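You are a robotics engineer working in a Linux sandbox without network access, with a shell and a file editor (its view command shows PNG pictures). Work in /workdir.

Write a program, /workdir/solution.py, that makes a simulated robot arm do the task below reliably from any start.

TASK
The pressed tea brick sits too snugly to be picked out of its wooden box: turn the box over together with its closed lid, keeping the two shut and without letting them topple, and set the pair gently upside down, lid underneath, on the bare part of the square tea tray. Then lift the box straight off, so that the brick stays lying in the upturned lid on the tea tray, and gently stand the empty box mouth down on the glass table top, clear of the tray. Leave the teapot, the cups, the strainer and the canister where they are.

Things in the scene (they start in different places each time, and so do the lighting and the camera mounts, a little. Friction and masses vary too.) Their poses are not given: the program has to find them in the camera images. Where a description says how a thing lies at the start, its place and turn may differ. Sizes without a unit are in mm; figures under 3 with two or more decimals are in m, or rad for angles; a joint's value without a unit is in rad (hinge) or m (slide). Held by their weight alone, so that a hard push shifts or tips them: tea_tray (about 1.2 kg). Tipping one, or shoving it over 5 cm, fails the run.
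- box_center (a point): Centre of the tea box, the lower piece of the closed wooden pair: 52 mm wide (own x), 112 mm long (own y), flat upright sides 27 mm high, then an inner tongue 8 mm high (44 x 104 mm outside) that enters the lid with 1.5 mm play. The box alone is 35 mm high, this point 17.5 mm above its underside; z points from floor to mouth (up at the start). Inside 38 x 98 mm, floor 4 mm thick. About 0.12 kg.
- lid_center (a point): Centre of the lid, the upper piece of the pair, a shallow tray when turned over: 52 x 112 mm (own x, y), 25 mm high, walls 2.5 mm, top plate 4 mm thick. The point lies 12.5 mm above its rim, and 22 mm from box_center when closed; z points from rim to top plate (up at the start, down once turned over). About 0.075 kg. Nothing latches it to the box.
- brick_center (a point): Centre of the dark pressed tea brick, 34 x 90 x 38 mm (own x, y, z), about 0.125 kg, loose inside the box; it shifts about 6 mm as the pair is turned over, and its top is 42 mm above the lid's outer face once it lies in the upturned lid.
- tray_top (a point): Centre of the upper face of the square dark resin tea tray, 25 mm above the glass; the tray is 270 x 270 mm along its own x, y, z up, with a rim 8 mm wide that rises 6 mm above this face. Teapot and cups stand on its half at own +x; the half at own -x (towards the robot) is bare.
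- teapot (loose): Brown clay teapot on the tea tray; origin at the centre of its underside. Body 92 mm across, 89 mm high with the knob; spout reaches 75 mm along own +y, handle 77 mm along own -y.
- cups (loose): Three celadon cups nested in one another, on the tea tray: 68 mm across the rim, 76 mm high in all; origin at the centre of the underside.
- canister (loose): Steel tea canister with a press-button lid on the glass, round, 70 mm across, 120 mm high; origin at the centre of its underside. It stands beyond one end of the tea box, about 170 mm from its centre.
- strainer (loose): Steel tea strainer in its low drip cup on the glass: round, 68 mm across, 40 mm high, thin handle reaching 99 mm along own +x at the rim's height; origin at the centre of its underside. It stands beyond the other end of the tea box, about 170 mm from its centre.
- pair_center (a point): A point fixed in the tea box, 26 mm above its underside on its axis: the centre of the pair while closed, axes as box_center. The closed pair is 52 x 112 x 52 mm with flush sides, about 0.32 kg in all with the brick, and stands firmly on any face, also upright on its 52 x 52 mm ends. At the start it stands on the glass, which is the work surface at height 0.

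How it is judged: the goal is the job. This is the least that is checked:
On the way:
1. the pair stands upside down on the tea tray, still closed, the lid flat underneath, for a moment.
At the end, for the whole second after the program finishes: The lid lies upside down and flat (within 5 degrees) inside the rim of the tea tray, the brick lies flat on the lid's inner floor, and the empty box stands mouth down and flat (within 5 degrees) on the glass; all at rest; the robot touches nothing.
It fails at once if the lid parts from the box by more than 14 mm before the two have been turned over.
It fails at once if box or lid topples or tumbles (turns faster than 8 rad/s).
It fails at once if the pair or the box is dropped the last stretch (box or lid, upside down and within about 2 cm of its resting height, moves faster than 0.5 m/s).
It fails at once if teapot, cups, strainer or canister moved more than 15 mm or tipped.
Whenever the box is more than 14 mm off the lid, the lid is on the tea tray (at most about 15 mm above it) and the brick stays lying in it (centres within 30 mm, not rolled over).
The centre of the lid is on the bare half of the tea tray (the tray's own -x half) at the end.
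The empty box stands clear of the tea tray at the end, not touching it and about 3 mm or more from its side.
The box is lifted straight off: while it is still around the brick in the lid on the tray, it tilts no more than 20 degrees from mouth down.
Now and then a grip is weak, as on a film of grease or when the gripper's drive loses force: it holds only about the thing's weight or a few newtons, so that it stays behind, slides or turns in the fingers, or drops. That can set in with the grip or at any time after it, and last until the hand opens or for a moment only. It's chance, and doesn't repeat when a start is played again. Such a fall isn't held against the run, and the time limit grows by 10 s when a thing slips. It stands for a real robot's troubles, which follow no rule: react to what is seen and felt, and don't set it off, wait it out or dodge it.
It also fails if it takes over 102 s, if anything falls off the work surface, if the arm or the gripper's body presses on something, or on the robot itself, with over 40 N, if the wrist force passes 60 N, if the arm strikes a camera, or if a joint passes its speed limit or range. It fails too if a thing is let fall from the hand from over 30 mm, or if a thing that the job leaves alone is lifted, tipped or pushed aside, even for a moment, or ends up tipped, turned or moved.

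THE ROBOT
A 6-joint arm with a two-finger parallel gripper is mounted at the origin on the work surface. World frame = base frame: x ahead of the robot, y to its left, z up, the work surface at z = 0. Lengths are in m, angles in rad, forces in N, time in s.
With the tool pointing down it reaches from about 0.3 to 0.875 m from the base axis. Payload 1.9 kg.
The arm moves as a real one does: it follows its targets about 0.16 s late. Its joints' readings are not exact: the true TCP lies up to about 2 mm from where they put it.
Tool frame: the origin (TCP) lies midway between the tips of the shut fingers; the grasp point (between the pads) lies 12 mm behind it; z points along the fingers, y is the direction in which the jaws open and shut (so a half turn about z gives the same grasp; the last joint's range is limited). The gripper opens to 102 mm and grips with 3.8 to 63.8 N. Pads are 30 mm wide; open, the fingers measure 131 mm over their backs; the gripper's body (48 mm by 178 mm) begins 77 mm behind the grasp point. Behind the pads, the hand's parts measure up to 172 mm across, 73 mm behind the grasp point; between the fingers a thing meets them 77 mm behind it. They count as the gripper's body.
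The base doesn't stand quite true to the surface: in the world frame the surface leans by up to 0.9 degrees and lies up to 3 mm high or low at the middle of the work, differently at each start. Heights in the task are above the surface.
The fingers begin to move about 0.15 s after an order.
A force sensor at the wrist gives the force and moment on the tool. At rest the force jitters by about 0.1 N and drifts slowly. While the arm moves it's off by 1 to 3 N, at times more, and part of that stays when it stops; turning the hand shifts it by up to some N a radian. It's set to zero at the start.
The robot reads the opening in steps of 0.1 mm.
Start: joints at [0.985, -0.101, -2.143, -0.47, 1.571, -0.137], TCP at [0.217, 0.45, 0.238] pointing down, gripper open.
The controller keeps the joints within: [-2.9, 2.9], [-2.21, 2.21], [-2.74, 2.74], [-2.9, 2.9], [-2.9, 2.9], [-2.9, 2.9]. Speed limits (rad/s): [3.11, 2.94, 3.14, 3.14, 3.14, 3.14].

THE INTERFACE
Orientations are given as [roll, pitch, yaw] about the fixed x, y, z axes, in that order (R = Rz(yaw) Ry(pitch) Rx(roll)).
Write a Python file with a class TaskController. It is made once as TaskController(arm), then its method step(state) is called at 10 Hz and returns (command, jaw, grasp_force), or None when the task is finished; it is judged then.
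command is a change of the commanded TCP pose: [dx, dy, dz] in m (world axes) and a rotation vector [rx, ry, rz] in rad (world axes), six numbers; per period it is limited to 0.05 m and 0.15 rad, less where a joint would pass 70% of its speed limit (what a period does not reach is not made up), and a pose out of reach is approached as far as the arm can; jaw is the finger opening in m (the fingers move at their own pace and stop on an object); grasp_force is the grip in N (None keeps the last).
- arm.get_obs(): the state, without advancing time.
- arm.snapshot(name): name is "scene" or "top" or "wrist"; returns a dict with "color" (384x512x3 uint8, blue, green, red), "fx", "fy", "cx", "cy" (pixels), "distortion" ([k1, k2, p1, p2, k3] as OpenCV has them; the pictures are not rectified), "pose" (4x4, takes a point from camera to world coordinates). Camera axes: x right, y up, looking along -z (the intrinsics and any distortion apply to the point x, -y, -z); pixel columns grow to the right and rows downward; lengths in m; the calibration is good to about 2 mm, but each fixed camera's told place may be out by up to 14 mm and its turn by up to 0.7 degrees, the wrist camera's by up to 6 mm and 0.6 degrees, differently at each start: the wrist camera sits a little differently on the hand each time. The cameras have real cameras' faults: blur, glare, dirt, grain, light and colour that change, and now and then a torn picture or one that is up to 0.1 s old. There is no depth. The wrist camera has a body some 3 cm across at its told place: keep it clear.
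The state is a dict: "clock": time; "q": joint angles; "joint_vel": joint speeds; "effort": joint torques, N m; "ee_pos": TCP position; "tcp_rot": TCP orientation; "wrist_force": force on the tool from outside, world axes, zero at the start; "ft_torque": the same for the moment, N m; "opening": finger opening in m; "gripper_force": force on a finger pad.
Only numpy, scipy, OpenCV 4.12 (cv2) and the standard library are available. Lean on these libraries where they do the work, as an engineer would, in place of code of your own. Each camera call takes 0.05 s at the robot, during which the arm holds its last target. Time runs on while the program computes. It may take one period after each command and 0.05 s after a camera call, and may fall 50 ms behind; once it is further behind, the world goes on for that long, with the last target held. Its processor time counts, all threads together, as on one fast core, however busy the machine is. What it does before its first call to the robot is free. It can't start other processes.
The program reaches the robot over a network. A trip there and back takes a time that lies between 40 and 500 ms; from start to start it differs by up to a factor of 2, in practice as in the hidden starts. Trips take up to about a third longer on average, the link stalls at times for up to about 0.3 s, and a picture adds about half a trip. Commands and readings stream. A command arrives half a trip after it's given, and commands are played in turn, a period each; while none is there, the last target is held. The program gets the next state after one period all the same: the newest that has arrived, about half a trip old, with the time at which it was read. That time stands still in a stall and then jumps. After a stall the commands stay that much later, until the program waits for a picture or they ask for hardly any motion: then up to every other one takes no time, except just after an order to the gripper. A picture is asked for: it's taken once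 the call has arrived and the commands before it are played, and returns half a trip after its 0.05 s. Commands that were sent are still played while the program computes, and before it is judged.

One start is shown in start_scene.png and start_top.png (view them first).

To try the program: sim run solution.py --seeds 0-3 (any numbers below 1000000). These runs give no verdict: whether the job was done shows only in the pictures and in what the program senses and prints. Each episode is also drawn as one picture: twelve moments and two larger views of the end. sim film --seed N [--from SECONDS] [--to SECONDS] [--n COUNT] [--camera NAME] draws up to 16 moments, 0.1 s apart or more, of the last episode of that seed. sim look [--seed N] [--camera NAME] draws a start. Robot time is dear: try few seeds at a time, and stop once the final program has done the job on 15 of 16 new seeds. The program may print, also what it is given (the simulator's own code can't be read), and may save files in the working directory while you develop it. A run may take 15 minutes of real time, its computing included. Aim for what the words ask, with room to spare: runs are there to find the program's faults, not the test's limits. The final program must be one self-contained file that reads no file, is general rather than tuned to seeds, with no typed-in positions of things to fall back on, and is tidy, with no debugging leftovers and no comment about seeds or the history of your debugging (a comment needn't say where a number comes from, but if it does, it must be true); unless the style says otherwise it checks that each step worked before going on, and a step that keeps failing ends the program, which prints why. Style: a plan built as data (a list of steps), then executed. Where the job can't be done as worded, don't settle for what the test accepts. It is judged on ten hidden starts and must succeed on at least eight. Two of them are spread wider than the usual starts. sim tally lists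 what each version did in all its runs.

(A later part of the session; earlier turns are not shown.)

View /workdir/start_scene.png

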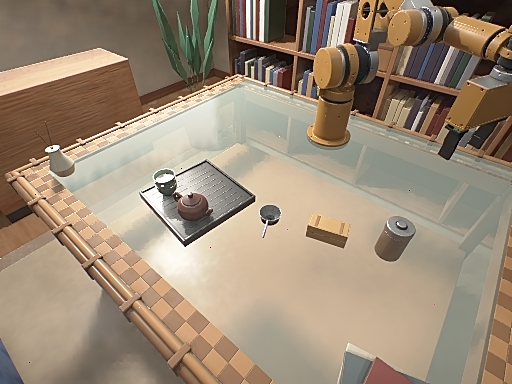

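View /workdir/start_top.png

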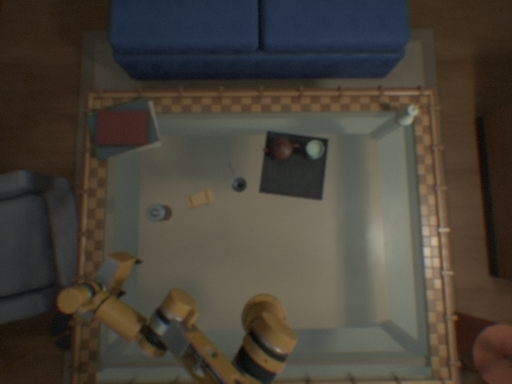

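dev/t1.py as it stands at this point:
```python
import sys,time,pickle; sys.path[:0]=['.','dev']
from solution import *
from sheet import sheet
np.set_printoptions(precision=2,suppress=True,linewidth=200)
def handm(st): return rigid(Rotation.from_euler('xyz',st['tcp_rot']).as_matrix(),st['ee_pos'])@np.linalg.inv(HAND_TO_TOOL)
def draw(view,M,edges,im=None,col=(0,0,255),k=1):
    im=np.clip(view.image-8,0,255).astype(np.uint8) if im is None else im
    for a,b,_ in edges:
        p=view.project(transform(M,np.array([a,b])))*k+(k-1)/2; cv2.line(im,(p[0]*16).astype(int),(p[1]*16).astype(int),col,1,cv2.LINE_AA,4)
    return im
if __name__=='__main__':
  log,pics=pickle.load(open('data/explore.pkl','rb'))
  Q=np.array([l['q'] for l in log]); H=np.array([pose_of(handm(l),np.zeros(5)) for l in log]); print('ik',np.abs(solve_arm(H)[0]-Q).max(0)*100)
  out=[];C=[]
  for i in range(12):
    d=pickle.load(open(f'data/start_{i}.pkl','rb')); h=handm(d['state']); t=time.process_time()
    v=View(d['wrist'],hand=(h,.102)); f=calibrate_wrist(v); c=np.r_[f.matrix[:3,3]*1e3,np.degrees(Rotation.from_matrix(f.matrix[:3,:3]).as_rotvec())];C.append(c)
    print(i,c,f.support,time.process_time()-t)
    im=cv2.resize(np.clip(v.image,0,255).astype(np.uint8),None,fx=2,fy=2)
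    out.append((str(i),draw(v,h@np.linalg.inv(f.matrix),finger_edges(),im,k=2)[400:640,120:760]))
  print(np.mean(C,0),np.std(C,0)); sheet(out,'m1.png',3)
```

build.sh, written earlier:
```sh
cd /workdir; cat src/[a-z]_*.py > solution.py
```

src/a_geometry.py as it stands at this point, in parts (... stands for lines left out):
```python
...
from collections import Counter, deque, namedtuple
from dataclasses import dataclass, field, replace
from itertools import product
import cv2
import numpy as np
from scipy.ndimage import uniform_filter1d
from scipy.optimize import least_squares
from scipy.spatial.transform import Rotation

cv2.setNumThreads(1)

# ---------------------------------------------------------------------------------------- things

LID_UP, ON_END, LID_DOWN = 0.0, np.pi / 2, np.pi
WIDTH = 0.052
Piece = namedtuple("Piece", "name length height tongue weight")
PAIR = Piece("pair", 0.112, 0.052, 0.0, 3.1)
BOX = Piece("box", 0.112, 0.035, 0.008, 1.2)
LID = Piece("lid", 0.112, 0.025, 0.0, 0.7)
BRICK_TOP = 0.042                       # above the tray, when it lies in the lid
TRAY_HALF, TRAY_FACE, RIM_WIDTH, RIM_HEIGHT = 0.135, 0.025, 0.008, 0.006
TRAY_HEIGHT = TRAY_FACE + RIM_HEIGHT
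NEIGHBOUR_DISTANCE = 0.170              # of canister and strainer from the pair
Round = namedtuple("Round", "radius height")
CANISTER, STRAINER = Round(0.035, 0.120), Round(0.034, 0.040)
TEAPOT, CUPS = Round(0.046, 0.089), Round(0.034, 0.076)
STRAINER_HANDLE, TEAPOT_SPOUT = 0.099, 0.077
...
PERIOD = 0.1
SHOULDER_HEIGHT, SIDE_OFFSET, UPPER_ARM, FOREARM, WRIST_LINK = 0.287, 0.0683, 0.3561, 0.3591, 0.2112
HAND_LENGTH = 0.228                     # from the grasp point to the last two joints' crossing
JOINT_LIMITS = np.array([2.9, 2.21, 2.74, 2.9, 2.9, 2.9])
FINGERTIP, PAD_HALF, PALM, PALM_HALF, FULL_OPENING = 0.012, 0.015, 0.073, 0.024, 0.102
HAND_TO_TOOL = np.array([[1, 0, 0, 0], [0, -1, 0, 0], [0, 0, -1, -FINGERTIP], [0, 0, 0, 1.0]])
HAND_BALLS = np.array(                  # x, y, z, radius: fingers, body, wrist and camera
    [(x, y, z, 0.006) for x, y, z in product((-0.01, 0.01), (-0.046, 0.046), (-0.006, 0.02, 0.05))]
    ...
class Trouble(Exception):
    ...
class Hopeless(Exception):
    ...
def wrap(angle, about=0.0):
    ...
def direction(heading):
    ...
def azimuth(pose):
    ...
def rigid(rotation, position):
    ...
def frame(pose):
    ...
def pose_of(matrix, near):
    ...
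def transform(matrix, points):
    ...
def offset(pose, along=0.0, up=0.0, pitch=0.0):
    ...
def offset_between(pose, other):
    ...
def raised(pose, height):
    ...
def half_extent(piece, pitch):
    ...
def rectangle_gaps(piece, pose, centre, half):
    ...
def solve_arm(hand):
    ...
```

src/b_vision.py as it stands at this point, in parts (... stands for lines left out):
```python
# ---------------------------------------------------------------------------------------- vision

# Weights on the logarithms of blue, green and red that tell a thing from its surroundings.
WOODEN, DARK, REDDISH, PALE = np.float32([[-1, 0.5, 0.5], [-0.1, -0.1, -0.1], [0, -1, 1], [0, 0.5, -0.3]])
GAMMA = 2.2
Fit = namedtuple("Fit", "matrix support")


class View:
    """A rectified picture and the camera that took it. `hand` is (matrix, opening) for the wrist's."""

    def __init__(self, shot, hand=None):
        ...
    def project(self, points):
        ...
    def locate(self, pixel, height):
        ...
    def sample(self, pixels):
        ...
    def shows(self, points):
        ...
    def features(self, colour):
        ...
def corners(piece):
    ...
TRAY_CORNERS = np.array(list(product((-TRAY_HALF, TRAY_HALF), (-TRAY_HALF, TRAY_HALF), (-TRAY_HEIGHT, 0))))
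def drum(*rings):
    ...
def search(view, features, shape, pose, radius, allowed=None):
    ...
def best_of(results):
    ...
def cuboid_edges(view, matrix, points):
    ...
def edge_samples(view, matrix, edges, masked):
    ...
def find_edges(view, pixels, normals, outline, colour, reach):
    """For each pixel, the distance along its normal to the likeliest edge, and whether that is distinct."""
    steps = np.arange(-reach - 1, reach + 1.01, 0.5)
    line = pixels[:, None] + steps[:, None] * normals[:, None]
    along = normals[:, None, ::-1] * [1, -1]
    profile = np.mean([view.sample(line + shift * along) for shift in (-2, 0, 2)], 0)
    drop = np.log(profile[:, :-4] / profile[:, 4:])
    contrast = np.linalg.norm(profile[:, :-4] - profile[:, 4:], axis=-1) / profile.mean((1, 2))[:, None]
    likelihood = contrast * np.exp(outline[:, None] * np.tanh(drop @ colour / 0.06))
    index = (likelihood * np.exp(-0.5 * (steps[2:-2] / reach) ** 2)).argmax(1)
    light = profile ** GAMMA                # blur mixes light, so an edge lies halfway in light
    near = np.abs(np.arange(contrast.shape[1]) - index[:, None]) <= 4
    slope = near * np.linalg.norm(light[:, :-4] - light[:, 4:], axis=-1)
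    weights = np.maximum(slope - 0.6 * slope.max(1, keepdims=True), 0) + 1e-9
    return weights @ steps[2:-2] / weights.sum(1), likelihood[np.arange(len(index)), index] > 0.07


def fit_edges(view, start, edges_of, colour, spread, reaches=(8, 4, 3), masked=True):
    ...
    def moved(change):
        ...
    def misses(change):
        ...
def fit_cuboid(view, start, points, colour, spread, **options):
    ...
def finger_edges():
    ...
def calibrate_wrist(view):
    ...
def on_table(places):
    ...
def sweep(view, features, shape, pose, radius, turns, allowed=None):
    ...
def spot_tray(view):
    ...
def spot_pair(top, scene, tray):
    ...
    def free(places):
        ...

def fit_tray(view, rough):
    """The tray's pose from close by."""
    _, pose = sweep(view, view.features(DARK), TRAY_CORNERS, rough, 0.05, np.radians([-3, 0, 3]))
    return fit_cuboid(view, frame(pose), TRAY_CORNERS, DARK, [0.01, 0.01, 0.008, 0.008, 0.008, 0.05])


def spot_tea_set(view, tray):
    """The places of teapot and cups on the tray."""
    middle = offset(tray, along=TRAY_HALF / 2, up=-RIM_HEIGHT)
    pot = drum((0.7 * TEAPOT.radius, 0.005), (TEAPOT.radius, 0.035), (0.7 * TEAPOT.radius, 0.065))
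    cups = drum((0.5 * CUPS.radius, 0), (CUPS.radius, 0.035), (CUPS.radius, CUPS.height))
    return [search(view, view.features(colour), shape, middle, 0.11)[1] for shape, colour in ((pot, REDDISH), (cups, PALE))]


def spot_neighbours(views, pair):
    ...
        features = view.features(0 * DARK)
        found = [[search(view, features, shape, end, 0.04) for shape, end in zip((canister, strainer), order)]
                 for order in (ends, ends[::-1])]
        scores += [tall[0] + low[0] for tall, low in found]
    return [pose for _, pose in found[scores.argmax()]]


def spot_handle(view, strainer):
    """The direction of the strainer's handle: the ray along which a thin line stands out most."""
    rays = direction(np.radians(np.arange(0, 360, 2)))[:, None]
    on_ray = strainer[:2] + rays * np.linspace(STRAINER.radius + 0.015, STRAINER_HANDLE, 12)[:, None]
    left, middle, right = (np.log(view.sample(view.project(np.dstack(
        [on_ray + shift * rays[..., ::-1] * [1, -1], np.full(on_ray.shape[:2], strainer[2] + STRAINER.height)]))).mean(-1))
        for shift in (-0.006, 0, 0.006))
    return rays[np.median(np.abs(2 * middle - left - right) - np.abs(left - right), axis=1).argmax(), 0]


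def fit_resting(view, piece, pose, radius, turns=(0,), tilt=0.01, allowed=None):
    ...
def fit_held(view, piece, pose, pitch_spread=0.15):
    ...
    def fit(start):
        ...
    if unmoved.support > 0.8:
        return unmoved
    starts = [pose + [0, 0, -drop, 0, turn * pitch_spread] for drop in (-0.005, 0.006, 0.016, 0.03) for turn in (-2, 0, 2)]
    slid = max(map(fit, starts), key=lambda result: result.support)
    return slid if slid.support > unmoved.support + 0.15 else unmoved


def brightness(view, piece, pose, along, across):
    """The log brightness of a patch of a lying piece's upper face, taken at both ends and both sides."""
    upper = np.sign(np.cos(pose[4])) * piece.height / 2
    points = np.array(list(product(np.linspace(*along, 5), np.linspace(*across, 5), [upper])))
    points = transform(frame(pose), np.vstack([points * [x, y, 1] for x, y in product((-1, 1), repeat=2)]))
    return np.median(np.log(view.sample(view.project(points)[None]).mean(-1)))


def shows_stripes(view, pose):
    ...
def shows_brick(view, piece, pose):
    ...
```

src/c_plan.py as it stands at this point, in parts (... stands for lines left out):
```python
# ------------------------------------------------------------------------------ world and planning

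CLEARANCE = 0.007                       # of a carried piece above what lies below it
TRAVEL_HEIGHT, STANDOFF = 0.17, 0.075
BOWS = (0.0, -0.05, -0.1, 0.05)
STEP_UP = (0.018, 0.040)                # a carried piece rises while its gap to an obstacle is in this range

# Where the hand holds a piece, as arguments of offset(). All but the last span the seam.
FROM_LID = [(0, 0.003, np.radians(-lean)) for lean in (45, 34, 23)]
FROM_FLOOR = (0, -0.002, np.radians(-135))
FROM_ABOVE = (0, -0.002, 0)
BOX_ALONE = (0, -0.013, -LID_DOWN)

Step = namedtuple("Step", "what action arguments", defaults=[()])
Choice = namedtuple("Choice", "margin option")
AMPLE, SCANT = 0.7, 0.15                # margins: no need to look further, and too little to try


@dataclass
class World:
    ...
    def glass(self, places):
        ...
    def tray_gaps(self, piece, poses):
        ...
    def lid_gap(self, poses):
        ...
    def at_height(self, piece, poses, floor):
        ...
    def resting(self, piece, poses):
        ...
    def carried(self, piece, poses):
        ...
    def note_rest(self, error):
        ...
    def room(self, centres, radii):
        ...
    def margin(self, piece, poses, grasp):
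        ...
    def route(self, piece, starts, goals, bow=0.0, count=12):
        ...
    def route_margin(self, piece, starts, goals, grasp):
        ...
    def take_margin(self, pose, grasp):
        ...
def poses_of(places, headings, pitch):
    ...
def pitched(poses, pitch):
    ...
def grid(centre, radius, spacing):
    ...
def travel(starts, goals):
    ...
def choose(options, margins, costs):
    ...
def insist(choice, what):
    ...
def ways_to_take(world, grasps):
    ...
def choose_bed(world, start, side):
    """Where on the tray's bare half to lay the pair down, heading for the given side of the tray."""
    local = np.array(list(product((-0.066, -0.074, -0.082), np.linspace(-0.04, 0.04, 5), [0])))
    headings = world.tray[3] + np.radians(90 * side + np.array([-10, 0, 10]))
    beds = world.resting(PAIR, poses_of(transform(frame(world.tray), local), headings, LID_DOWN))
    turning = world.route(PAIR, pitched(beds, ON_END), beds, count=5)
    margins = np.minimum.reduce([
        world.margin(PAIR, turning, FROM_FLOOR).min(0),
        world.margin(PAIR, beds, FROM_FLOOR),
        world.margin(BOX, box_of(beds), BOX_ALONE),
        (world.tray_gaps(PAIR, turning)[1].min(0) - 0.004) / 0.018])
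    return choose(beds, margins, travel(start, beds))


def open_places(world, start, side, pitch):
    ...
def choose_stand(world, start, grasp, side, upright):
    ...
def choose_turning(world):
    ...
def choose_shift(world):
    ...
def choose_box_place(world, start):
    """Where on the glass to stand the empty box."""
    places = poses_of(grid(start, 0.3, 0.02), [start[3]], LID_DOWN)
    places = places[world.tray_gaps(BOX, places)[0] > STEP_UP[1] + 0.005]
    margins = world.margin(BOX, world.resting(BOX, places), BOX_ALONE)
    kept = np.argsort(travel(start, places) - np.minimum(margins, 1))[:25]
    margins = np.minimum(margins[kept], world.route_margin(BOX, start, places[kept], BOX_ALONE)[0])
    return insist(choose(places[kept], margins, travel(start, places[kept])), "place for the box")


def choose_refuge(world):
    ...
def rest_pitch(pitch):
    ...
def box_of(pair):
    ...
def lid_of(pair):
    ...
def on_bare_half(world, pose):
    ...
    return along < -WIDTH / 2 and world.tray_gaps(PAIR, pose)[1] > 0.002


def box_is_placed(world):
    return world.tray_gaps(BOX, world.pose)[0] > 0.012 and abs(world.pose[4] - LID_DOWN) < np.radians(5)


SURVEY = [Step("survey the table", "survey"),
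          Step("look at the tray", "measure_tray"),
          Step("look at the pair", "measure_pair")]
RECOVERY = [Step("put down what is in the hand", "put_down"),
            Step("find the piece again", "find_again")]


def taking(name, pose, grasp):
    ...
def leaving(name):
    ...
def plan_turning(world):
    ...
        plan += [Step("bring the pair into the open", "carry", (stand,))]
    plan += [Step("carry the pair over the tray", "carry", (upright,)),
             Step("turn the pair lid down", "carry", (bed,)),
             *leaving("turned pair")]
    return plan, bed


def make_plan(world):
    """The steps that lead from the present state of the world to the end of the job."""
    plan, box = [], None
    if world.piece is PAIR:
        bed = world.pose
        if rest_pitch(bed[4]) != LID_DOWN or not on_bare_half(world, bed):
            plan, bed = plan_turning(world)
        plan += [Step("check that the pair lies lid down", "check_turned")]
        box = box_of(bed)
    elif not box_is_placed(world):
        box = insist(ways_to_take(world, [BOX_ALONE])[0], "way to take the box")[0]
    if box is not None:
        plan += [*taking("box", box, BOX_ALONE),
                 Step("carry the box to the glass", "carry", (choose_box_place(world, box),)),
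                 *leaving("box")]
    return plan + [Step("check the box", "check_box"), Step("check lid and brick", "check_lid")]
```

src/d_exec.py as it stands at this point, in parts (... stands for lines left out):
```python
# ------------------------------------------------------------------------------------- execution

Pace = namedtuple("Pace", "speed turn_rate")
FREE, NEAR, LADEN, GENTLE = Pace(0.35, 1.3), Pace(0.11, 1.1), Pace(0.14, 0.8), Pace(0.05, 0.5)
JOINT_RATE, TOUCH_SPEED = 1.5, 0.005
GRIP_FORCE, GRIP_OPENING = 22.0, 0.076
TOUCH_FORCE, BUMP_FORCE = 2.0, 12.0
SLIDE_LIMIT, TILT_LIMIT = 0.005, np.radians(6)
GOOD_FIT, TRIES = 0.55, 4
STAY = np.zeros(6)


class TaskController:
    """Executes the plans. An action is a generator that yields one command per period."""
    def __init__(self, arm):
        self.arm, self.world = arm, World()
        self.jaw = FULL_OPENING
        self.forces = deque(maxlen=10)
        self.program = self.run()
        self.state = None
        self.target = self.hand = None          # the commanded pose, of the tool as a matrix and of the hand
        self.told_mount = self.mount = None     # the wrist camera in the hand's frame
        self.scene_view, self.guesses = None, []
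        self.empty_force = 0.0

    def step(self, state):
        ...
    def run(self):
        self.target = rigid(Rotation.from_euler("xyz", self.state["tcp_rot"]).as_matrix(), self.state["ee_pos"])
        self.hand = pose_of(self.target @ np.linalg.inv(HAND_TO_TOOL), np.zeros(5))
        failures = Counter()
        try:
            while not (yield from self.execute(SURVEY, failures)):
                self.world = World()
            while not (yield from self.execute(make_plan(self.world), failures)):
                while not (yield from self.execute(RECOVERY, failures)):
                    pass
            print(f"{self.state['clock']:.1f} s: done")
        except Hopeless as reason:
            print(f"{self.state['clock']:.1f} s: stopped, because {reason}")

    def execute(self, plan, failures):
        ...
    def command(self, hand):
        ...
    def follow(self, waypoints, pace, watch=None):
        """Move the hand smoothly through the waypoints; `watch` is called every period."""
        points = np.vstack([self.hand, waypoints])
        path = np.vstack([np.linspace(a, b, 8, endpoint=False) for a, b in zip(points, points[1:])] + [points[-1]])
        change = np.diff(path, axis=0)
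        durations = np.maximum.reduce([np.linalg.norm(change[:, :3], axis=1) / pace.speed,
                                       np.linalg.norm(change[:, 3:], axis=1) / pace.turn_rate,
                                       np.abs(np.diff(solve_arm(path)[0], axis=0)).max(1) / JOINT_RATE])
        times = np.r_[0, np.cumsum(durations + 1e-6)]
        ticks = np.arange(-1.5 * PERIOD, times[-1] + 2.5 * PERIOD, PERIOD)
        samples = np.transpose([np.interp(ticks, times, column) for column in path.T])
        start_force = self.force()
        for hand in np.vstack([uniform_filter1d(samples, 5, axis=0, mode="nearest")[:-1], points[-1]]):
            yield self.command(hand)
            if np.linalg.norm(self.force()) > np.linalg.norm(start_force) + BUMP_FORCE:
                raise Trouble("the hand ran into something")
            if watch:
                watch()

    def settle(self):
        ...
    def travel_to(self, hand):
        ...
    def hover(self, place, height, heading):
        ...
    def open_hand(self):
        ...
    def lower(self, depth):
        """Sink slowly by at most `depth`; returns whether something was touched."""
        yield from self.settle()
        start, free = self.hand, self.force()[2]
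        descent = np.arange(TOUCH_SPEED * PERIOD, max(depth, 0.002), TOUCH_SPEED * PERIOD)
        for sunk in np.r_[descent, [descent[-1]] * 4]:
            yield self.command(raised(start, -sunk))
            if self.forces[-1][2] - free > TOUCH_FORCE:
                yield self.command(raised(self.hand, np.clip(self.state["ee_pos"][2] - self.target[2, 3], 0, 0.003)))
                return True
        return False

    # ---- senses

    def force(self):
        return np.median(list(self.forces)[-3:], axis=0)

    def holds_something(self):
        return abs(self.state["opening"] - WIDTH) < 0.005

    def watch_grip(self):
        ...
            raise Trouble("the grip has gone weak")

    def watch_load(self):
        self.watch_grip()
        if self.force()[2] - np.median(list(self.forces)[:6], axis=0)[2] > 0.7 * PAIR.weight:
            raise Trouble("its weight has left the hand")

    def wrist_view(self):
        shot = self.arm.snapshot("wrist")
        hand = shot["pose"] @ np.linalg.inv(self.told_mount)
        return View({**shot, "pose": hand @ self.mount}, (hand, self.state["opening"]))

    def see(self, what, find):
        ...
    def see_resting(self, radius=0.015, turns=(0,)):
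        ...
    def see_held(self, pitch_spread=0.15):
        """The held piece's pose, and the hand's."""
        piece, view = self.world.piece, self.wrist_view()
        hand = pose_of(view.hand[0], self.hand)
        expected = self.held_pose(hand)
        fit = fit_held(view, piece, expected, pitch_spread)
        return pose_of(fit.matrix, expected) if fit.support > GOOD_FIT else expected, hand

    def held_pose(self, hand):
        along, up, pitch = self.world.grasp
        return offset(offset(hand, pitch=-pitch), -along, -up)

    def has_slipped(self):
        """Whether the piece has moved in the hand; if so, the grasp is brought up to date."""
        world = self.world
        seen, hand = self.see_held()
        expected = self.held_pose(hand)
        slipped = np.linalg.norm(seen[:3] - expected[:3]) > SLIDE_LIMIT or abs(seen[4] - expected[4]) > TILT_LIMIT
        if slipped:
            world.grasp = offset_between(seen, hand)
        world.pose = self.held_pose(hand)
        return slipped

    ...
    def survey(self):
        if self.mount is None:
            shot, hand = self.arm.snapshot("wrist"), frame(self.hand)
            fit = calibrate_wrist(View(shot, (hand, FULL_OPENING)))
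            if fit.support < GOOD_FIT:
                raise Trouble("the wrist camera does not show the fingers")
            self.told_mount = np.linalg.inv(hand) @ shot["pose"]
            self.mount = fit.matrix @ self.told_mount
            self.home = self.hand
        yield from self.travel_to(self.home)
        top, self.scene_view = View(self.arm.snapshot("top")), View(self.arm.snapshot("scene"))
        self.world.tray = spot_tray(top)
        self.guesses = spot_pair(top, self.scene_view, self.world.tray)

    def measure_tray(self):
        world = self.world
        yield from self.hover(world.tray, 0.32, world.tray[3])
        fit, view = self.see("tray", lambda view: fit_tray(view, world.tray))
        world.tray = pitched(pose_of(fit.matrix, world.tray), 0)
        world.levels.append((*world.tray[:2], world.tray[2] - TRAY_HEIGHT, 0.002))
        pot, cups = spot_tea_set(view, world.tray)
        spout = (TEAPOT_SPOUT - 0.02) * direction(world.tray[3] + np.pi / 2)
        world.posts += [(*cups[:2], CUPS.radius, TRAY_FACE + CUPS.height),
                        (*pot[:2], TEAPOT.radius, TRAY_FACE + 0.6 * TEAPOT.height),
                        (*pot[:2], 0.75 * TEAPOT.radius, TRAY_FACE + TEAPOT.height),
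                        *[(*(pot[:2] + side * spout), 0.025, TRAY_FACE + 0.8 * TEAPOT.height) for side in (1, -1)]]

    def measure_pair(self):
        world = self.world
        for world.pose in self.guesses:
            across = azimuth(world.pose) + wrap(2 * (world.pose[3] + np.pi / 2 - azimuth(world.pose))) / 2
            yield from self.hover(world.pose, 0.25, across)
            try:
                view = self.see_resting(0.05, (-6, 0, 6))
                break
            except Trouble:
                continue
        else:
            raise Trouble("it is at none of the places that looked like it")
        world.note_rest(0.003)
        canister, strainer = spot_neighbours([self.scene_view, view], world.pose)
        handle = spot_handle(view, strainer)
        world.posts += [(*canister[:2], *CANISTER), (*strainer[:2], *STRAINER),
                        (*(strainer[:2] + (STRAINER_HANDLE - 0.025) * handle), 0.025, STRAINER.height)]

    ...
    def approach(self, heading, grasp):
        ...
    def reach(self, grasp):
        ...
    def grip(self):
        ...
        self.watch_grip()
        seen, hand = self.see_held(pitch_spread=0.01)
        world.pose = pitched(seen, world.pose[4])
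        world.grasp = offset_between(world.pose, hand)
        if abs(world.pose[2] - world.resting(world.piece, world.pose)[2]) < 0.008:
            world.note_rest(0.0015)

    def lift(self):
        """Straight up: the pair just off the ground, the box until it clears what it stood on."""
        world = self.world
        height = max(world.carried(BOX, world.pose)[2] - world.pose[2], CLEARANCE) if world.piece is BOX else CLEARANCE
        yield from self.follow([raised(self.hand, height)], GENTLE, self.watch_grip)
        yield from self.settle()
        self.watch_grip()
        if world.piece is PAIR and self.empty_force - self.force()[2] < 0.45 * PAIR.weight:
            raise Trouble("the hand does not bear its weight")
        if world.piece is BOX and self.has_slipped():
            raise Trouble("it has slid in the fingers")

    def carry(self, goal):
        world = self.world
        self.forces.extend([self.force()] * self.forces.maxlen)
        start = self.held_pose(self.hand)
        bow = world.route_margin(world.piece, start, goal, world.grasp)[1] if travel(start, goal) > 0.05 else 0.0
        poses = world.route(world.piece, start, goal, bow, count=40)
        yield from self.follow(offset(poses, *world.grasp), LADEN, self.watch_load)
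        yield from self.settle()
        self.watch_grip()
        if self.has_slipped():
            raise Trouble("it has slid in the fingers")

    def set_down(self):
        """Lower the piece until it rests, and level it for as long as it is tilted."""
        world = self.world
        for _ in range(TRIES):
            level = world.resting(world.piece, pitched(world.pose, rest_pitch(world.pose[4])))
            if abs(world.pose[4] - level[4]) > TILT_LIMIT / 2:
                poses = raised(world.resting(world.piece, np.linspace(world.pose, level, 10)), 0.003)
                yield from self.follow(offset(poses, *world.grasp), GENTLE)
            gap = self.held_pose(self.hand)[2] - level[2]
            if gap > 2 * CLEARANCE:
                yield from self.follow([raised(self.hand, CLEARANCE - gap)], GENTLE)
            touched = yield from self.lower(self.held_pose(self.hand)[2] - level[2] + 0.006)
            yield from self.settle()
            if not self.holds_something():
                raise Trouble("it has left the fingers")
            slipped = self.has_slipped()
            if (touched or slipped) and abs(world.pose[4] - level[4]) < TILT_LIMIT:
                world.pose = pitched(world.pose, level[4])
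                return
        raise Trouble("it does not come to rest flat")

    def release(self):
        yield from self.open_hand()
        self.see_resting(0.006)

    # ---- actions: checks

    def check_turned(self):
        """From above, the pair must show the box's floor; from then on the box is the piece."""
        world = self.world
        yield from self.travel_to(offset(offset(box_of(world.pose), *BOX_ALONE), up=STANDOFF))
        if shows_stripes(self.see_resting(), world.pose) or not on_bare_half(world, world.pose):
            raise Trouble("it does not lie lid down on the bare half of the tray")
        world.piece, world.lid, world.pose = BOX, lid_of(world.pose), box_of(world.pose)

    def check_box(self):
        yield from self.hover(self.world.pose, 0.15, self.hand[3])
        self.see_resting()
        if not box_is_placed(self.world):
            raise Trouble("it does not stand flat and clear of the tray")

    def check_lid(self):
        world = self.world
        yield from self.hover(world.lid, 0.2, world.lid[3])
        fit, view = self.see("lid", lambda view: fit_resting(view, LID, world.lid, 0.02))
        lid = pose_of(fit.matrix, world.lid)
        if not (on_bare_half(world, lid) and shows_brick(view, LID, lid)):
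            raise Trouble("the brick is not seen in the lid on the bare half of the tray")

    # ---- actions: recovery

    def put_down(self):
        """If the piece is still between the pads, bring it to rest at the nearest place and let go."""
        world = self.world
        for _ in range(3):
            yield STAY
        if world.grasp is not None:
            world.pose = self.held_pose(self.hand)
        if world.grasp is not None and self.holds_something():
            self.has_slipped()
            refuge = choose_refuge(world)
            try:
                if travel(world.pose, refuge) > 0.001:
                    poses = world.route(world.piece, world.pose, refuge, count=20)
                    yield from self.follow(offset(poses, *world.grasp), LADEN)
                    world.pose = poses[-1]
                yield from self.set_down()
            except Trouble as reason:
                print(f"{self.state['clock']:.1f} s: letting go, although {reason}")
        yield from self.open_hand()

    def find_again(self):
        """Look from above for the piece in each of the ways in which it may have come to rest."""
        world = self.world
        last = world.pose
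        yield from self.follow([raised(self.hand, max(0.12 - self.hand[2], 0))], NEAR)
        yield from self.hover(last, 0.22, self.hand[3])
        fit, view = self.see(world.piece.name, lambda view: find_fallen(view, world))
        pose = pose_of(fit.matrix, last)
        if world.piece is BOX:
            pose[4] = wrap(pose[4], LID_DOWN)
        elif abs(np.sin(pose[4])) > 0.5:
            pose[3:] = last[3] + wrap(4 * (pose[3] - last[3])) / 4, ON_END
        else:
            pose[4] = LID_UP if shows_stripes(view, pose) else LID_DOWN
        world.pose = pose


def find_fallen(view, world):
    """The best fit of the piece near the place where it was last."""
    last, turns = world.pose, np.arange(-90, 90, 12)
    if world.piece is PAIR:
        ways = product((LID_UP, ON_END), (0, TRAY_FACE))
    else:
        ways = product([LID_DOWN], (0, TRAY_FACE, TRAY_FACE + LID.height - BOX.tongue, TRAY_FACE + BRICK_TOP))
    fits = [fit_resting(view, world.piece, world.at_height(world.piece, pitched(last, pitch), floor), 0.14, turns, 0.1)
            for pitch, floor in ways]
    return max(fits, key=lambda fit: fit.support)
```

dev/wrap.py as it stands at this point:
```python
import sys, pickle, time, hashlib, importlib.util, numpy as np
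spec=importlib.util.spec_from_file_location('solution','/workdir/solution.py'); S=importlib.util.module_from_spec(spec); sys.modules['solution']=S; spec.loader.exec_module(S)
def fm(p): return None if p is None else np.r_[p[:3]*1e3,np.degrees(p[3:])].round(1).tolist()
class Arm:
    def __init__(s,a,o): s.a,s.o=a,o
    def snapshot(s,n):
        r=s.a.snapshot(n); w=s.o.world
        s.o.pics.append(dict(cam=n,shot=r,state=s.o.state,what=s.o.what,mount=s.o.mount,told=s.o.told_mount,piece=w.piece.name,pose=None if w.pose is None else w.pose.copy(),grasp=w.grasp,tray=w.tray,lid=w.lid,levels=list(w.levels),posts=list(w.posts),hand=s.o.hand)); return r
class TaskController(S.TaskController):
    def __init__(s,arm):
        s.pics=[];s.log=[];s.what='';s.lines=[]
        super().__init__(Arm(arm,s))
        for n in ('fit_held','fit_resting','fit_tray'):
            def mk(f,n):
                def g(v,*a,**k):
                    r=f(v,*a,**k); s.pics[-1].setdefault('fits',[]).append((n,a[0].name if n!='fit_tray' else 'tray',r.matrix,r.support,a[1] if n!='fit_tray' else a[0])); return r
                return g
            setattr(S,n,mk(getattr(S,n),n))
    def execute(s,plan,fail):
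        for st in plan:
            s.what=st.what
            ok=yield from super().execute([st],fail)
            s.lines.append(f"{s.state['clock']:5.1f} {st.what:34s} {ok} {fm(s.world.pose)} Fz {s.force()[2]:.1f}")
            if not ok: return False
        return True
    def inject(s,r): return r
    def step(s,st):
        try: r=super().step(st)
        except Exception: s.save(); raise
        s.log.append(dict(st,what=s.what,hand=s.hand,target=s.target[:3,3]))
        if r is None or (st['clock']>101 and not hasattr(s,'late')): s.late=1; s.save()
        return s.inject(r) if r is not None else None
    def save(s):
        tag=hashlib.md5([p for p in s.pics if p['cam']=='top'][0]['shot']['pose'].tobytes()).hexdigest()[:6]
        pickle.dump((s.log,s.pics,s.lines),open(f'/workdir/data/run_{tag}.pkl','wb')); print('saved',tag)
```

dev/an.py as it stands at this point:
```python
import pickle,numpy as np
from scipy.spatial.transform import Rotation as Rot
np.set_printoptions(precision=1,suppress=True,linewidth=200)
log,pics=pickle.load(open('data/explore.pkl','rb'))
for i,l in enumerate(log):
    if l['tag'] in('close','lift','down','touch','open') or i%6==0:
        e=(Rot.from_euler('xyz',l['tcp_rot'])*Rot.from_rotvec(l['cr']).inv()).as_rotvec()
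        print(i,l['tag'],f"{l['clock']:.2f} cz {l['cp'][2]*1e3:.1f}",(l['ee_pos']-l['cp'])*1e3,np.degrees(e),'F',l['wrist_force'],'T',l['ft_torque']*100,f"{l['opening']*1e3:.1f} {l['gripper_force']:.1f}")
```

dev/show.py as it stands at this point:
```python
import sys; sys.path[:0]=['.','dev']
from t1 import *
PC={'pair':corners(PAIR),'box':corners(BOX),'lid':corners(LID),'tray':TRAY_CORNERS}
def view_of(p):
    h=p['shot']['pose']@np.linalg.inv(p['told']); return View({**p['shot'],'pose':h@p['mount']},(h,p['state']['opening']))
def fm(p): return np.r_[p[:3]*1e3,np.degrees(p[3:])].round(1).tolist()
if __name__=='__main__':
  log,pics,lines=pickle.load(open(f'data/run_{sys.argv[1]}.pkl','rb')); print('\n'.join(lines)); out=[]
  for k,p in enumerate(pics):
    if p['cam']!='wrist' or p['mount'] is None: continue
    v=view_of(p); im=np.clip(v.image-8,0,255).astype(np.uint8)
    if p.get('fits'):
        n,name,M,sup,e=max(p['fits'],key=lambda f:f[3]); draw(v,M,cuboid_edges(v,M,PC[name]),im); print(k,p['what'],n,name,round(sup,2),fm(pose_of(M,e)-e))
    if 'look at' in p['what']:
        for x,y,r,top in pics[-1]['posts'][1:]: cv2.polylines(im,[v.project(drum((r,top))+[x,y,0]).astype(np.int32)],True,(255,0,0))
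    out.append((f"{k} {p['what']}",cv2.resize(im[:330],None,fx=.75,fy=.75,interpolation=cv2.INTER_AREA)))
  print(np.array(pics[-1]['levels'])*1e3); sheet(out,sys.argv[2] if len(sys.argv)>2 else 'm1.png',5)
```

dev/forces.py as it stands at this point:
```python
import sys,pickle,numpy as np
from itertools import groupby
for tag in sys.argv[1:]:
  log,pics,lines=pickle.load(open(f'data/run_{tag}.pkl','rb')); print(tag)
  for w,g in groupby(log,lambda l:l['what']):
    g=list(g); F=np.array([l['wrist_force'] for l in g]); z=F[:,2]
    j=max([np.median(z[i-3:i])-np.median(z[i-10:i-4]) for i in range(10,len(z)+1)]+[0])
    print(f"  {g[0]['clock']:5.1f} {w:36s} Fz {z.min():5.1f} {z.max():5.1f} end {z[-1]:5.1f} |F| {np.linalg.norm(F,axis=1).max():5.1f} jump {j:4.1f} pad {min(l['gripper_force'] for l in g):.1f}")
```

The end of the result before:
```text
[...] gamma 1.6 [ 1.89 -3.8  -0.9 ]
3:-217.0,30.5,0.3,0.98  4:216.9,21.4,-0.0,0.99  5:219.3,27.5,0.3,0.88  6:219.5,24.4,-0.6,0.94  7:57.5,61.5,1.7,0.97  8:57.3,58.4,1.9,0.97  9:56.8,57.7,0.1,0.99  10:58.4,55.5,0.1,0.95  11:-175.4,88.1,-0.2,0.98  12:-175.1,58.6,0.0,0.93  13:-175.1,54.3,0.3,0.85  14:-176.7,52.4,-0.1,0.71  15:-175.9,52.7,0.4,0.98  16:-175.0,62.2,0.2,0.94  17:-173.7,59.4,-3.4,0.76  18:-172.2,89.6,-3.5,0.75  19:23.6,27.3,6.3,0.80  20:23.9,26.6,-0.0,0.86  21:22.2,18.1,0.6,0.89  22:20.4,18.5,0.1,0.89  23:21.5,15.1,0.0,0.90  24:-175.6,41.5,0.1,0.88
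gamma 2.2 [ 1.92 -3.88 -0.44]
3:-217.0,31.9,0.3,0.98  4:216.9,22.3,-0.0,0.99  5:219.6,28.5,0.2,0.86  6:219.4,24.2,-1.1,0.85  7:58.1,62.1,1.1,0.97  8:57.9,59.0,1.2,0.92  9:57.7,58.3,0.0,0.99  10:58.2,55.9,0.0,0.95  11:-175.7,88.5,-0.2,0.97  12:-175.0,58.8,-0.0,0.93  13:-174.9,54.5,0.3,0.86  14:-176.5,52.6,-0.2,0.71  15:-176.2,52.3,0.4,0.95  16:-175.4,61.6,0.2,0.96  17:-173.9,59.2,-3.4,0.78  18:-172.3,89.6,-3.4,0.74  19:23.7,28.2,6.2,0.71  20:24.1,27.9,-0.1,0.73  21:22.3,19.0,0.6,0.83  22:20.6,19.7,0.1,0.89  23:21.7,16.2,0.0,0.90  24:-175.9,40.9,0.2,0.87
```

```bash
cd /workdir; cat > dev/ed.py <<'E'
class Ed:
    def __init__(s,p): s.p=p; s.s=open(p).read()
    def rep(s,a,b):
        assert s.s.count(a)==1,(s.s.count(a),a); s.s=s.s.replace(a,b)
    def between(s,a,b,new):
        i=s.s.index(a); j=s.s.index(b,i) if b else len(s.s); s.s=s.s[:i]+new+s.s[j:]
    def __enter__(s): return s
    def __exit__(s,t,*a):
        if t is None: open(s.p,'w').write(s.s)
E
python3 - <<'E'
import sys; sys.path.insert(0,'dev')
from ed import Ed
with Ed('src/a_geometry.py') as e:
    e.between('Piece = namedtuple','BRICK_TOP','''Piece = namedtuple("Piece", "name length height tongue weight")
PAIR = Piece("pair", 0.112, 0.052, 0.0, 3.1)
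BOX = Piece("box", 0.112, 0.035, 0.008, 1.2)
LID = Piece("lid", 0.112, 0.025, 0.0, 0.7)
''')
with Ed('src/b_vision.py') as e:
    e.rep('GAMMA = 2.2\n','')
    e.rep("    light = profile ** GAMMA                #","    light = profile ** 2                    #")
    e.rep("index[:, None]) <= 4","index[:, None]) <= 3")
    e.between('def brightness',None,'''def patch_colour(view, pose, along, across):
    """The log colour of a level patch at `pose`, mirrored to both its ends and both its sides."""
    points = np.array(list(product(np.linspace(*along, 5), np.linspace(*across, 5), [0])))
    points = transform(frame(pose), np.vstack([points * [x, y, 1] for x, y in product((-1, 1), repeat=2)]))
    return np.median(np.log(view.sample(view.project(points)[None])[0]), axis=0)


def shows_stripes(view, pair):
    """Whether the lying pair's upper face is the lid's, which has a dark stripe across each end."""
    stripes, inward, outward = (patch_colour(view, raised(pair, PAIR.height / 2), along, (0.003, 0.015)).mean()
                                for along in ((0.034, 0.039), (0.022, 0.028), (0.044, 0.047)))
    return (inward + outward) / 2 - stripes > 0.06


def shows_brick(view, lid):
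    """Whether what is seen in the lid looks more like the tray beside it than like wood."""
    tray = raised(lid, -LID.height / 2)
    middle = patch_colour(view, raised(tray, BRICK_TOP), (0, 0.03), (0, 0.01))
    beside = patch_colour(view, tray, (0, 0.05), (0.036, 0.044))
    return (middle - beside) @ (WOODEN - DARK) < 0.3


''')
with Ed('src/c_plan.py') as e:
    e.rep('''BOX_ALONE = (0, -0.013, -LID_DOWN)
''','''BOX_ALONE = (0, -0.013, -LID_DOWN)
BOX_OF_PAIR = (0, BOX_ALONE[1] + (BOX.height - PAIR.height) / 2, -LID_DOWN)
''')
    e.rep("All but the last span the seam.","The first three span the seam.")
    e.rep("world.margin(BOX, box_of(beds), BOX_ALONE),","world.margin(PAIR, beds, BOX_OF_PAIR),")
    e.rep("grid(start, 0.3, 0.02), [start[3]], LID_DOWN)","grid(start, 0.36, 0.02), [start[3]], LID_DOWN)")
    e.rep('''    kept = np.argsort(travel(start, places) - np.minimum(margins, 1))[:25]''','''    kept = np.argsort(travel(start, places) - np.minimum(margins, 1))[:200:4]''')
    e.rep('''    return world.tray_gaps(BOX, world.pose)[0] > 0.012 and abs(world.pose[4] - LID_DOWN) < np.radians(5)''','''    return world.tray_gaps(BOX, world.pose)[0] > 0.012''')
    e.between('def make_plan',None,'''def make_plan(world):
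    """The steps that lead from the present state of the world to the end of the job."""
    checks = [Step("check the box", "check_box"), Step("check lid and brick", "check_lid")]
    if world.piece is PAIR:
        plan, bed = [], world.pose
        if rest_pitch(bed[4]) != LID_DOWN or not on_bare_half(world, bed):
            plan, bed = plan_turning(world)
        box = box_of(bed)
        plan += [Step("move up to the turned pair", "approach", (bed[3], BOX_OF_PAIR)),
                 Step("check that the pair lies lid down", "check_turned"),
                 Step("reach for the box", "reach", (BOX_OF_PAIR,)),
                 Step("grip the box", "grip"),
                 Step("lift the box off the lid", "lift_off")]
    elif box_is_placed(world):
        return checks
    else:
        box, grasp = insist(ways_to_take(world, [BOX_ALONE])[0], "way to take the box")
        plan = taking("box", box, grasp)
    return plan + [Step("carry the box to the glass", "carry", (choose_box_place(world, box),)), *leaving("box"), *checks]


''')
with Ed('src/d_exec.py') as e:
    e.rep("SLIDE_LIMIT, TILT_LIMIT = 0.005, np.radians(6)","SLIDE_LIMIT = 0.005\nTILT_LIMIT = {PAIR: np.radians(6), BOX: np.radians(11)}     # the box's pitch is hard to see from above")
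    e.rep('''        self.scene_view, self.guesses = None, []
        self.empty_force = 0.0
''','''        self.home = None
        self.view = self.scene_view = None      # the latest wrist picture, and the scene at the start
        self.guesses = []
        self.empty_force = 0.0
''')
    e.rep('''BUMP_FORCE:
                raise''','''BUMP_FORCE:
                yield self.command(self.measured_hand())
                raise''')
    e.rep('''        self.target = rigid(Rotation.from_euler("xyz", self.state["tcp_rot"]).as_matrix(), self.state["ee_pos"])
        self.hand = pose_of(self.target @ np.linalg.inv(HAND_TO_TOOL), np.zeros(5))
''','''        self.target = self.measured_tool()
        self.home = self.hand = self.measured_hand()
''')
    e.rep('''        self.target = self.hand = None          # the commanded pose, of the tool as a matrix and of the hand''','''        self.target, self.hand = np.eye(4), np.zeros(5)     # the commanded poses of tool and hand''')
    e.rep("            self.home = self.hand\n","")
    e.rep('''    def force(self):''','''    def measured_tool(self):
        return rigid(Rotation.from_euler("xyz", self.state["tcp_rot"]).as_matrix(), self.state["ee_pos"])

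    def measured_hand(self):
        return pose_of(self.measured_tool() @ np.linalg.inv(HAND_TO_TOOL), self.hand)

    def force(self):''')
    e.rep("max(depth, 0.002)","depth")
    e.rep("np.clip(self.state[\"ee_pos\"][2] - self.target[2, 3], 0, 0.003)","np.clip(self.measured_hand()[2] - self.hand[2] - 0.0005, 0, 0.003)")
    e.between("    def wrist_view","    def held_pose",'''    def look(self):
        """Take a picture with the wrist camera."""
        shot = self.arm.snapshot("wrist")
        hand = shot["pose"] @ np.linalg.inv(self.told_mount)
        self.view = View({**shot, "pose": hand @ self.mount}, (hand, self.state["opening"]))
        return self.view

    def see(self, what, find):
        """The matrix that `find` fits in a wrist picture; a poor picture is taken again."""
        for _ in range(2):
            fit = find(self.look())
            if fit.support > GOOD_FIT:
                return fit.matrix
        raise Trouble(f"the {what} is not seen where it should be")

    def see_resting(self, radius=0.015, turns=(0,)):
        """Measure the pose of the resting piece."""
        world = self.world
        matrix = self.see(world.piece.name, lambda view: fit_resting(view, world.piece, world.pose, radius, turns))
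        world.pose = pitched(pose_of(matrix, world.pose), world.pose[4])

    def see_held(self, pitch_spread=0.15):
        """The held piece's pose, and the hand's."""
        hand = pose_of(self.look().hand[0], self.hand)
        expected = self.held_pose(hand)
        fit = fit_held(self.view, self.world.piece, expected, pitch_spread)
        return pose_of(fit.matrix, expected) if fit.support > GOOD_FIT else expected, hand

''')
    e.rep('''        slipped = np.linalg.norm(seen[:3] - expected[:3]) > SLIDE_LIMIT or abs(seen[4] - expected[4]) > TILT_LIMIT
        if slipped:
            world.grasp = offset_between(seen, hand)
''','''        turned = abs(seen[4] - expected[4]) > TILT_LIMIT[world.piece]
        slipped = turned or np.linalg.norm(seen[:3] - expected[:3]) > SLIDE_LIMIT
        if slipped:
            world.grasp = offset_between(seen if turned else pitched(seen, expected[4]), hand)
''')
    e.rep('''        fit, view = self.see("tray", lambda view: fit_tray(view, world.tray))
        world.tray = pitched(pose_of(fit.matrix, world.tray), 0)''','''        world.tray = pitched(pose_of(self.see("tray", lambda view: fit_tray(view, world.tray)), world.tray), 0)''')
    e.rep("spot_tea_set(view,","spot_tea_set(self.view,")
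    e.rep("view = self.see_resting(0.05","self.see_resting(0.05")
    e.rep("[self.scene_view, view]","[self.scene_view, self.view]")
    e.rep("spot_handle(view,","spot_handle(self.view,")
    e.rep("world.note_rest(0.003)","world.note_rest(0.004)")
    e.between("    def lift(self)","    def carry",'''    def lift(self):
        """Straight up: the pair just off the ground, the box until it clears what it stood on."""
        world = self.world
        clear = world.carried(BOX, world.pose)[2] - world.pose[2] if world.piece is BOX else 0
        yield from self.follow([raised(self.hand, max(clear, CLEARANCE))], GENTLE, self.watch_grip)
        yield from self.settle()
        self.watch_grip()
        load = self.empty_force - self.force()[2]
        if abs(load - world.piece.weight) > 0.55 * PAIR.weight:
            raise Trouble(f"the hand bears {load:.1f} N instead of {world.piece.weight} N")
        if world.piece is BOX and self.has_slipped():
            raise Trouble("it has slid in the fingers")

    def lift_off(self):
        """From here on the box alone is the piece."""
        world = self.world
        hand = offset(world.pose, *world.grasp)
        world.piece, world.lid, world.pose = BOX, lid_of(world.pose), box_of(world.pose)
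        world.grasp = offset_between(world.pose, hand)
        yield from self.lift()

''')
    e.between("    def set_down","    def release",'''    def set_down(self):
        """Lower the piece until it rests, and level it for as long as it is tilted."""
        world = self.world
        for _ in range(TRIES):
            level = world.resting(world.piece, pitched(world.pose, rest_pitch(world.pose[4])))
            if abs(world.pose[4] - level[4]) > TILT_LIMIT[PAIR] / 2:
                poses = raised(world.resting(world.piece, np.linspace(world.pose, level, 10)), CLEARANCE / 2)
                yield from self.follow(offset(poses, *world.grasp), GENTLE)
            gap = self.held_pose(self.hand)[2] - level[2]
            if gap > 1.5 * CLEARANCE:
                yield from self.follow([raised(self.hand, CLEARANCE - gap)], GENTLE)
            touched = yield from self.lower(np.clip(gap, 0, 1.5 * CLEARANCE) + 0.004)
            yield from self.settle()
            if not self.holds_something():
                raise Trouble("it has left the fingers")
            slipped = self.has_slipped()
            if (touched or slipped) and abs(world.pose[4] - level[4]) < TILT_LIMIT[world.piece]:
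                world.pose = pitched(world.pose, level[4])
                if abs(world.pose[2] - level[2]) < CLEARANCE:
                    world.note_rest(0.0015)
                if touched or world.pose[2] - level[2] < CLEARANCE / 2:
                    return
        raise Trouble("it does not come to rest flat")

''')
    e.between("    def check_turned",None,'''    def check_turned(self):
        if shows_stripes(self.view, self.world.pose) or not on_bare_half(self.world, self.world.pose):
            raise Trouble("it does not lie lid down on the bare half of the tray")
        yield STAY

    def check_box(self):
        yield from self.hover(self.world.pose, 0.15, self.hand[3])
        self.see_resting()
        if not box_is_placed(self.world):
            raise Trouble("it does not stand clear of the tray")

    def check_lid(self):
        world = self.world
        yield from self.hover(world.lid, 0.17, world.lid[3])
        world.lid = pose_of(self.see("lid", lambda view: fit_resting(view, LID, world.lid, 0.03)), world.lid)
        if not (on_bare_half(world, world.lid) and shows_brick(self.view, world.lid)):
            raise Hopeless("the brick is not seen in the lid on the bare half of the tray")

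    # ---- actions: recovery

    def put_down(self):
        """If the piece is still between the pads, bring it to rest at the nearest place and let go."""
        world = self.world
        yield from self.settle()
        if world.grasp is not None:
            world.pose = self.held_pose(self.hand)
        if world.grasp is not None and self.holds_something():
            self.has_slipped()
            refuge = world.resting(world.piece, choose_refuge(world))
            try:
                if travel(world.pose, refuge) > 0.001:
                    poses = world.route(world.piece, world.pose, refuge, count=20)
                    yield from self.follow(offset(poses, *world.grasp), LADEN)
                    world.pose = poses[-1]
                if world.pose[2] - refuge[2] > 0.0025 or abs(world.pose[4] - refuge[4]) > TILT_LIMIT[PAIR] / 2:
                    yield from self.set_down()
            except Trouble as reason:
                print(f"{self.state['clock']:.1f} s: letting go, although {reason}")
        yield from self.open_hand()

    def find_again(self):
        """Look from above for the piece, however it has come to rest."""
        world = self.world
        last = world.pose
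        yield from self.follow([raised(self.hand, max(0.12 - self.hand[2], 0))], NEAR)
        yield from self.hover(last, 0.2, self.hand[3])
        pose = pose_of(self.see(world.piece.name, lambda view: find_fallen(view, world)), last)
        if world.piece is BOX:
            tilt = wrap(pose[4] - LID_DOWN)
            pose[4] = LID_DOWN + tilt * (abs(tilt) > TILT_LIMIT[PAIR])
        elif abs(np.sin(pose[4])) > 0.5:
            pose[3:] = last[3] + wrap(4 * (pose[3] - last[3])) / 4, ON_END
        else:
            pose[4] = LID_UP if shows_stripes(self.view, pose) else LID_DOWN
        world.pose = pose
''')
with Ed('src/c_plan.py') as e:
    e.rep('''SURVEY = [''','''def find_fallen(view, world):
    """The best fit of the piece near its last place, on whatever it may have come to rest."""
    def off_the_brick(places):
        return np.linalg.norm(places - world.lid[:2], axis=1) > WIDTH / 2

    ways, allowed = product((LID_UP, ON_END), (0, TRAY_FACE)), None
    if world.piece is BOX:
        ways = product([LID_DOWN], (0, TRAY_FACE, TRAY_FACE + LID.height - BOX.tongue, TRAY_FACE + BRICK_TOP))
        allowed = off_the_brick if shows_brick(view, world.lid) else None
    starts = [world.at_height(world.piece, pitched(world.pose, pitch), floor) for pitch, floor in ways]
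    return max((fit_resting(view, world.piece, start, 0.14, np.arange(-90, 90, 12), 0.1, allowed) for start in starts),
               key=lambda fit: fit.support)


SURVEY = [''')
with Ed('dev/wrap.py') as e:
    e.rep("            if not ok: return False","            s.save()\n            if not ok: return False")
    e.rep("        if r is None or (st['clock']>101 and not hasattr(s,'late')): s.late=1; s.save()","        if r is None or np.linalg.norm(st['wrist_force'])>25: s.save()")
    e.between("    def save",None,'''    def save(s):
        if not hasattr(s,'tag'):
            s.tag=hashlib.md5([p for p in s.pics if p['cam']=='top'][0]['shot']['pose'].tobytes()).hexdigest()[:6]; print('tag',s.tag); open(f'/workdir/data/run_{s.tag}.pkl','wb').close(); s.n=(0,0,0)
        with open(f'/workdir/data/run_{s.tag}.pkl','ab') as f: pickle.dump((s.log[s.n[0]:],s.pics[s.n[1]:],s.lines[s.n[2]:]),f)
        s.n=(len(s.log),len(s.pics),len(s.lines))
''')
open('dev/ld.py','w').write('''import pickle
def load(tag):
    out=[[],[],[]]
    with open(f'/workdir/data/run_{tag}.pkl','rb') as f:
        while True:
            try: c=pickle.load(f)
            except EOFError: return out
            for o,x in zip(out,c): o+=x
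''')
with Ed('dev/show.py') as e:
    e.rep("pickle.load(open(f'data/run_{sys.argv[1]}.pkl','rb'))","load(sys.argv[1])"); e.rep("from t1 import *","from t1 import *\nfrom ld import load")
with Ed('dev/forces.py') as e:
    e.rep("pickle.load(open(f'data/run_{tag}.pkl','rb'))","load(tag)"); e.rep("from itertools","from ld import load\nfrom itertools")
E
sh dev/build.sh; cp data/run_67d50b.pkl data/run_old1.pkl; python3 - <<'E'
import sys; sys.path[:0]=['.','dev']
from show import *
log,pics,lines=load('old1'); lid=pics[-1]['lid']
for k in (15,16,18,24):
    v=view_of(pics[k]); tray = raised(lid, -LID.height / 2)
    d=patch_colour(v, raised(tray, BRICK_TOP), (0, 0.03), (0, 0.01))-patch_colour(v, tray, (0, 0.05), (0.036, 0.044)); print(k,d,d@WOODEN,d@-DARK)
E
python3 dev/tplan.py 0 200 | tail -4; time sim run dev/wrap.py --seeds 2-5
```

```text
15 [0.25 0.43 0.61] 0.2737732 0.12879449
16 [0.24 0.41 0.6 ] 0.2610042 0.12517953
18 [0.09 0.13 0.15] 0.055924416 0.036840964
24 [0.07 0.1  0.16] 0.06210208 0.03296099
[434.0, -287.0, 31.0, 13.0, 0.0] [648.0, 150.0, 26.0, 93.0, 0.0]  [('way to turn the pair over', 0.49), ('place for the box', 0.69)] [[488.0, 150.0, 56.0, -73.0, 90.0], [379.0, -341.0, 51.0, -87.0, 90.0], [379.0, -341.0, 51.0, -87.0, 180.0], [419.0, -41.0, 0.0, -87.0, 180.0]]
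[502.0, -136.0, 31.0, 7.0, 0.0] [642.0, 232.0, 26.0, 51.0, 0.0]  [('way to turn the pair over', 0.21), ('place for the box', 1.06)] [[402.0, 232.0, 56.0, 120.0, 90.0], [424.0, -105.0, 51.0, 97.0, 90.0], [424.0, -105.0, 51.0, 97.0, 180.0], [484.0, -385.0, 0.0, 97.0, 180.0]]
[462.0, 236.0, 31.0, -8.0, 0.0] [647.0, -172.0, 26.0, 130.0, 0.0] there is no safe way to turn the pair over [('way to turn the pair over', -0.3)] []
1 0.6064932267699996 3.1494409599999926 3 {'way to turn the pair over': [-0.3, 0.49, 0.74, 0.89], 'place for the box': [0.46, 0.94, 1.0, 1.07], 'shift': [1.0, 1.0, 1.0, 1.0]}
seed 2: ran (59.68 s, 2.13 s of it while the program computed)
  peaks (forces smoothed over 0.04 s; joint_speed as a share of its limit): {'wrist_N': 16.48, 'joint_speed': 0.46}
  printed:
    tag 7027d8
    22.3 s: could not lift the upright pair: the grip has gone weak
    58.0 s: done
seed 3: ran (48.18 s, 1.11 s of it while the program computed)
  peaks (forces smoothed over 0.04 s; joint_speed as a share of its limit): {'wrist_N': 8.26, 'joint_speed': 0.47}
  printed:
    tag 4a119d
    46.6 s: done
seed 4: ran (56.24 s, 2.73 s of it while the program computed)
  peaks (forces smoothed over 0.04 s; joint_speed as a share of its limit): {'wrist_N': 14.1, 'joint_speed': 0.43}
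  printed:
    tag 7f3abe
    36.9 s: could not lift the box off the lid: the grip has gone weak
    54.7 s: done
seed 5: ran (49.55 s, 1.17 s of it while the program computed)
  peaks (forces smoothed over 0.04 s; joint_speed as a share of its limit): {'wrist_N': 13.76, 'joint_speed': 0.46}
  printed:
    tag 0701e9
    48.0 s: done
seed 2 drawn, picture: /workdir/pics/film_19_2.png
seed 3 drawn, picture: /workdir/pics/film_19_3.png
seed 4 drawn, picture: /workdir/pics/film_19_4.png
seed 5 drawn, picture: /workdir/pics/film_19_5.png
4 run

real	1m19.836s
user	0m0.036s
sys	0m0.026s
```

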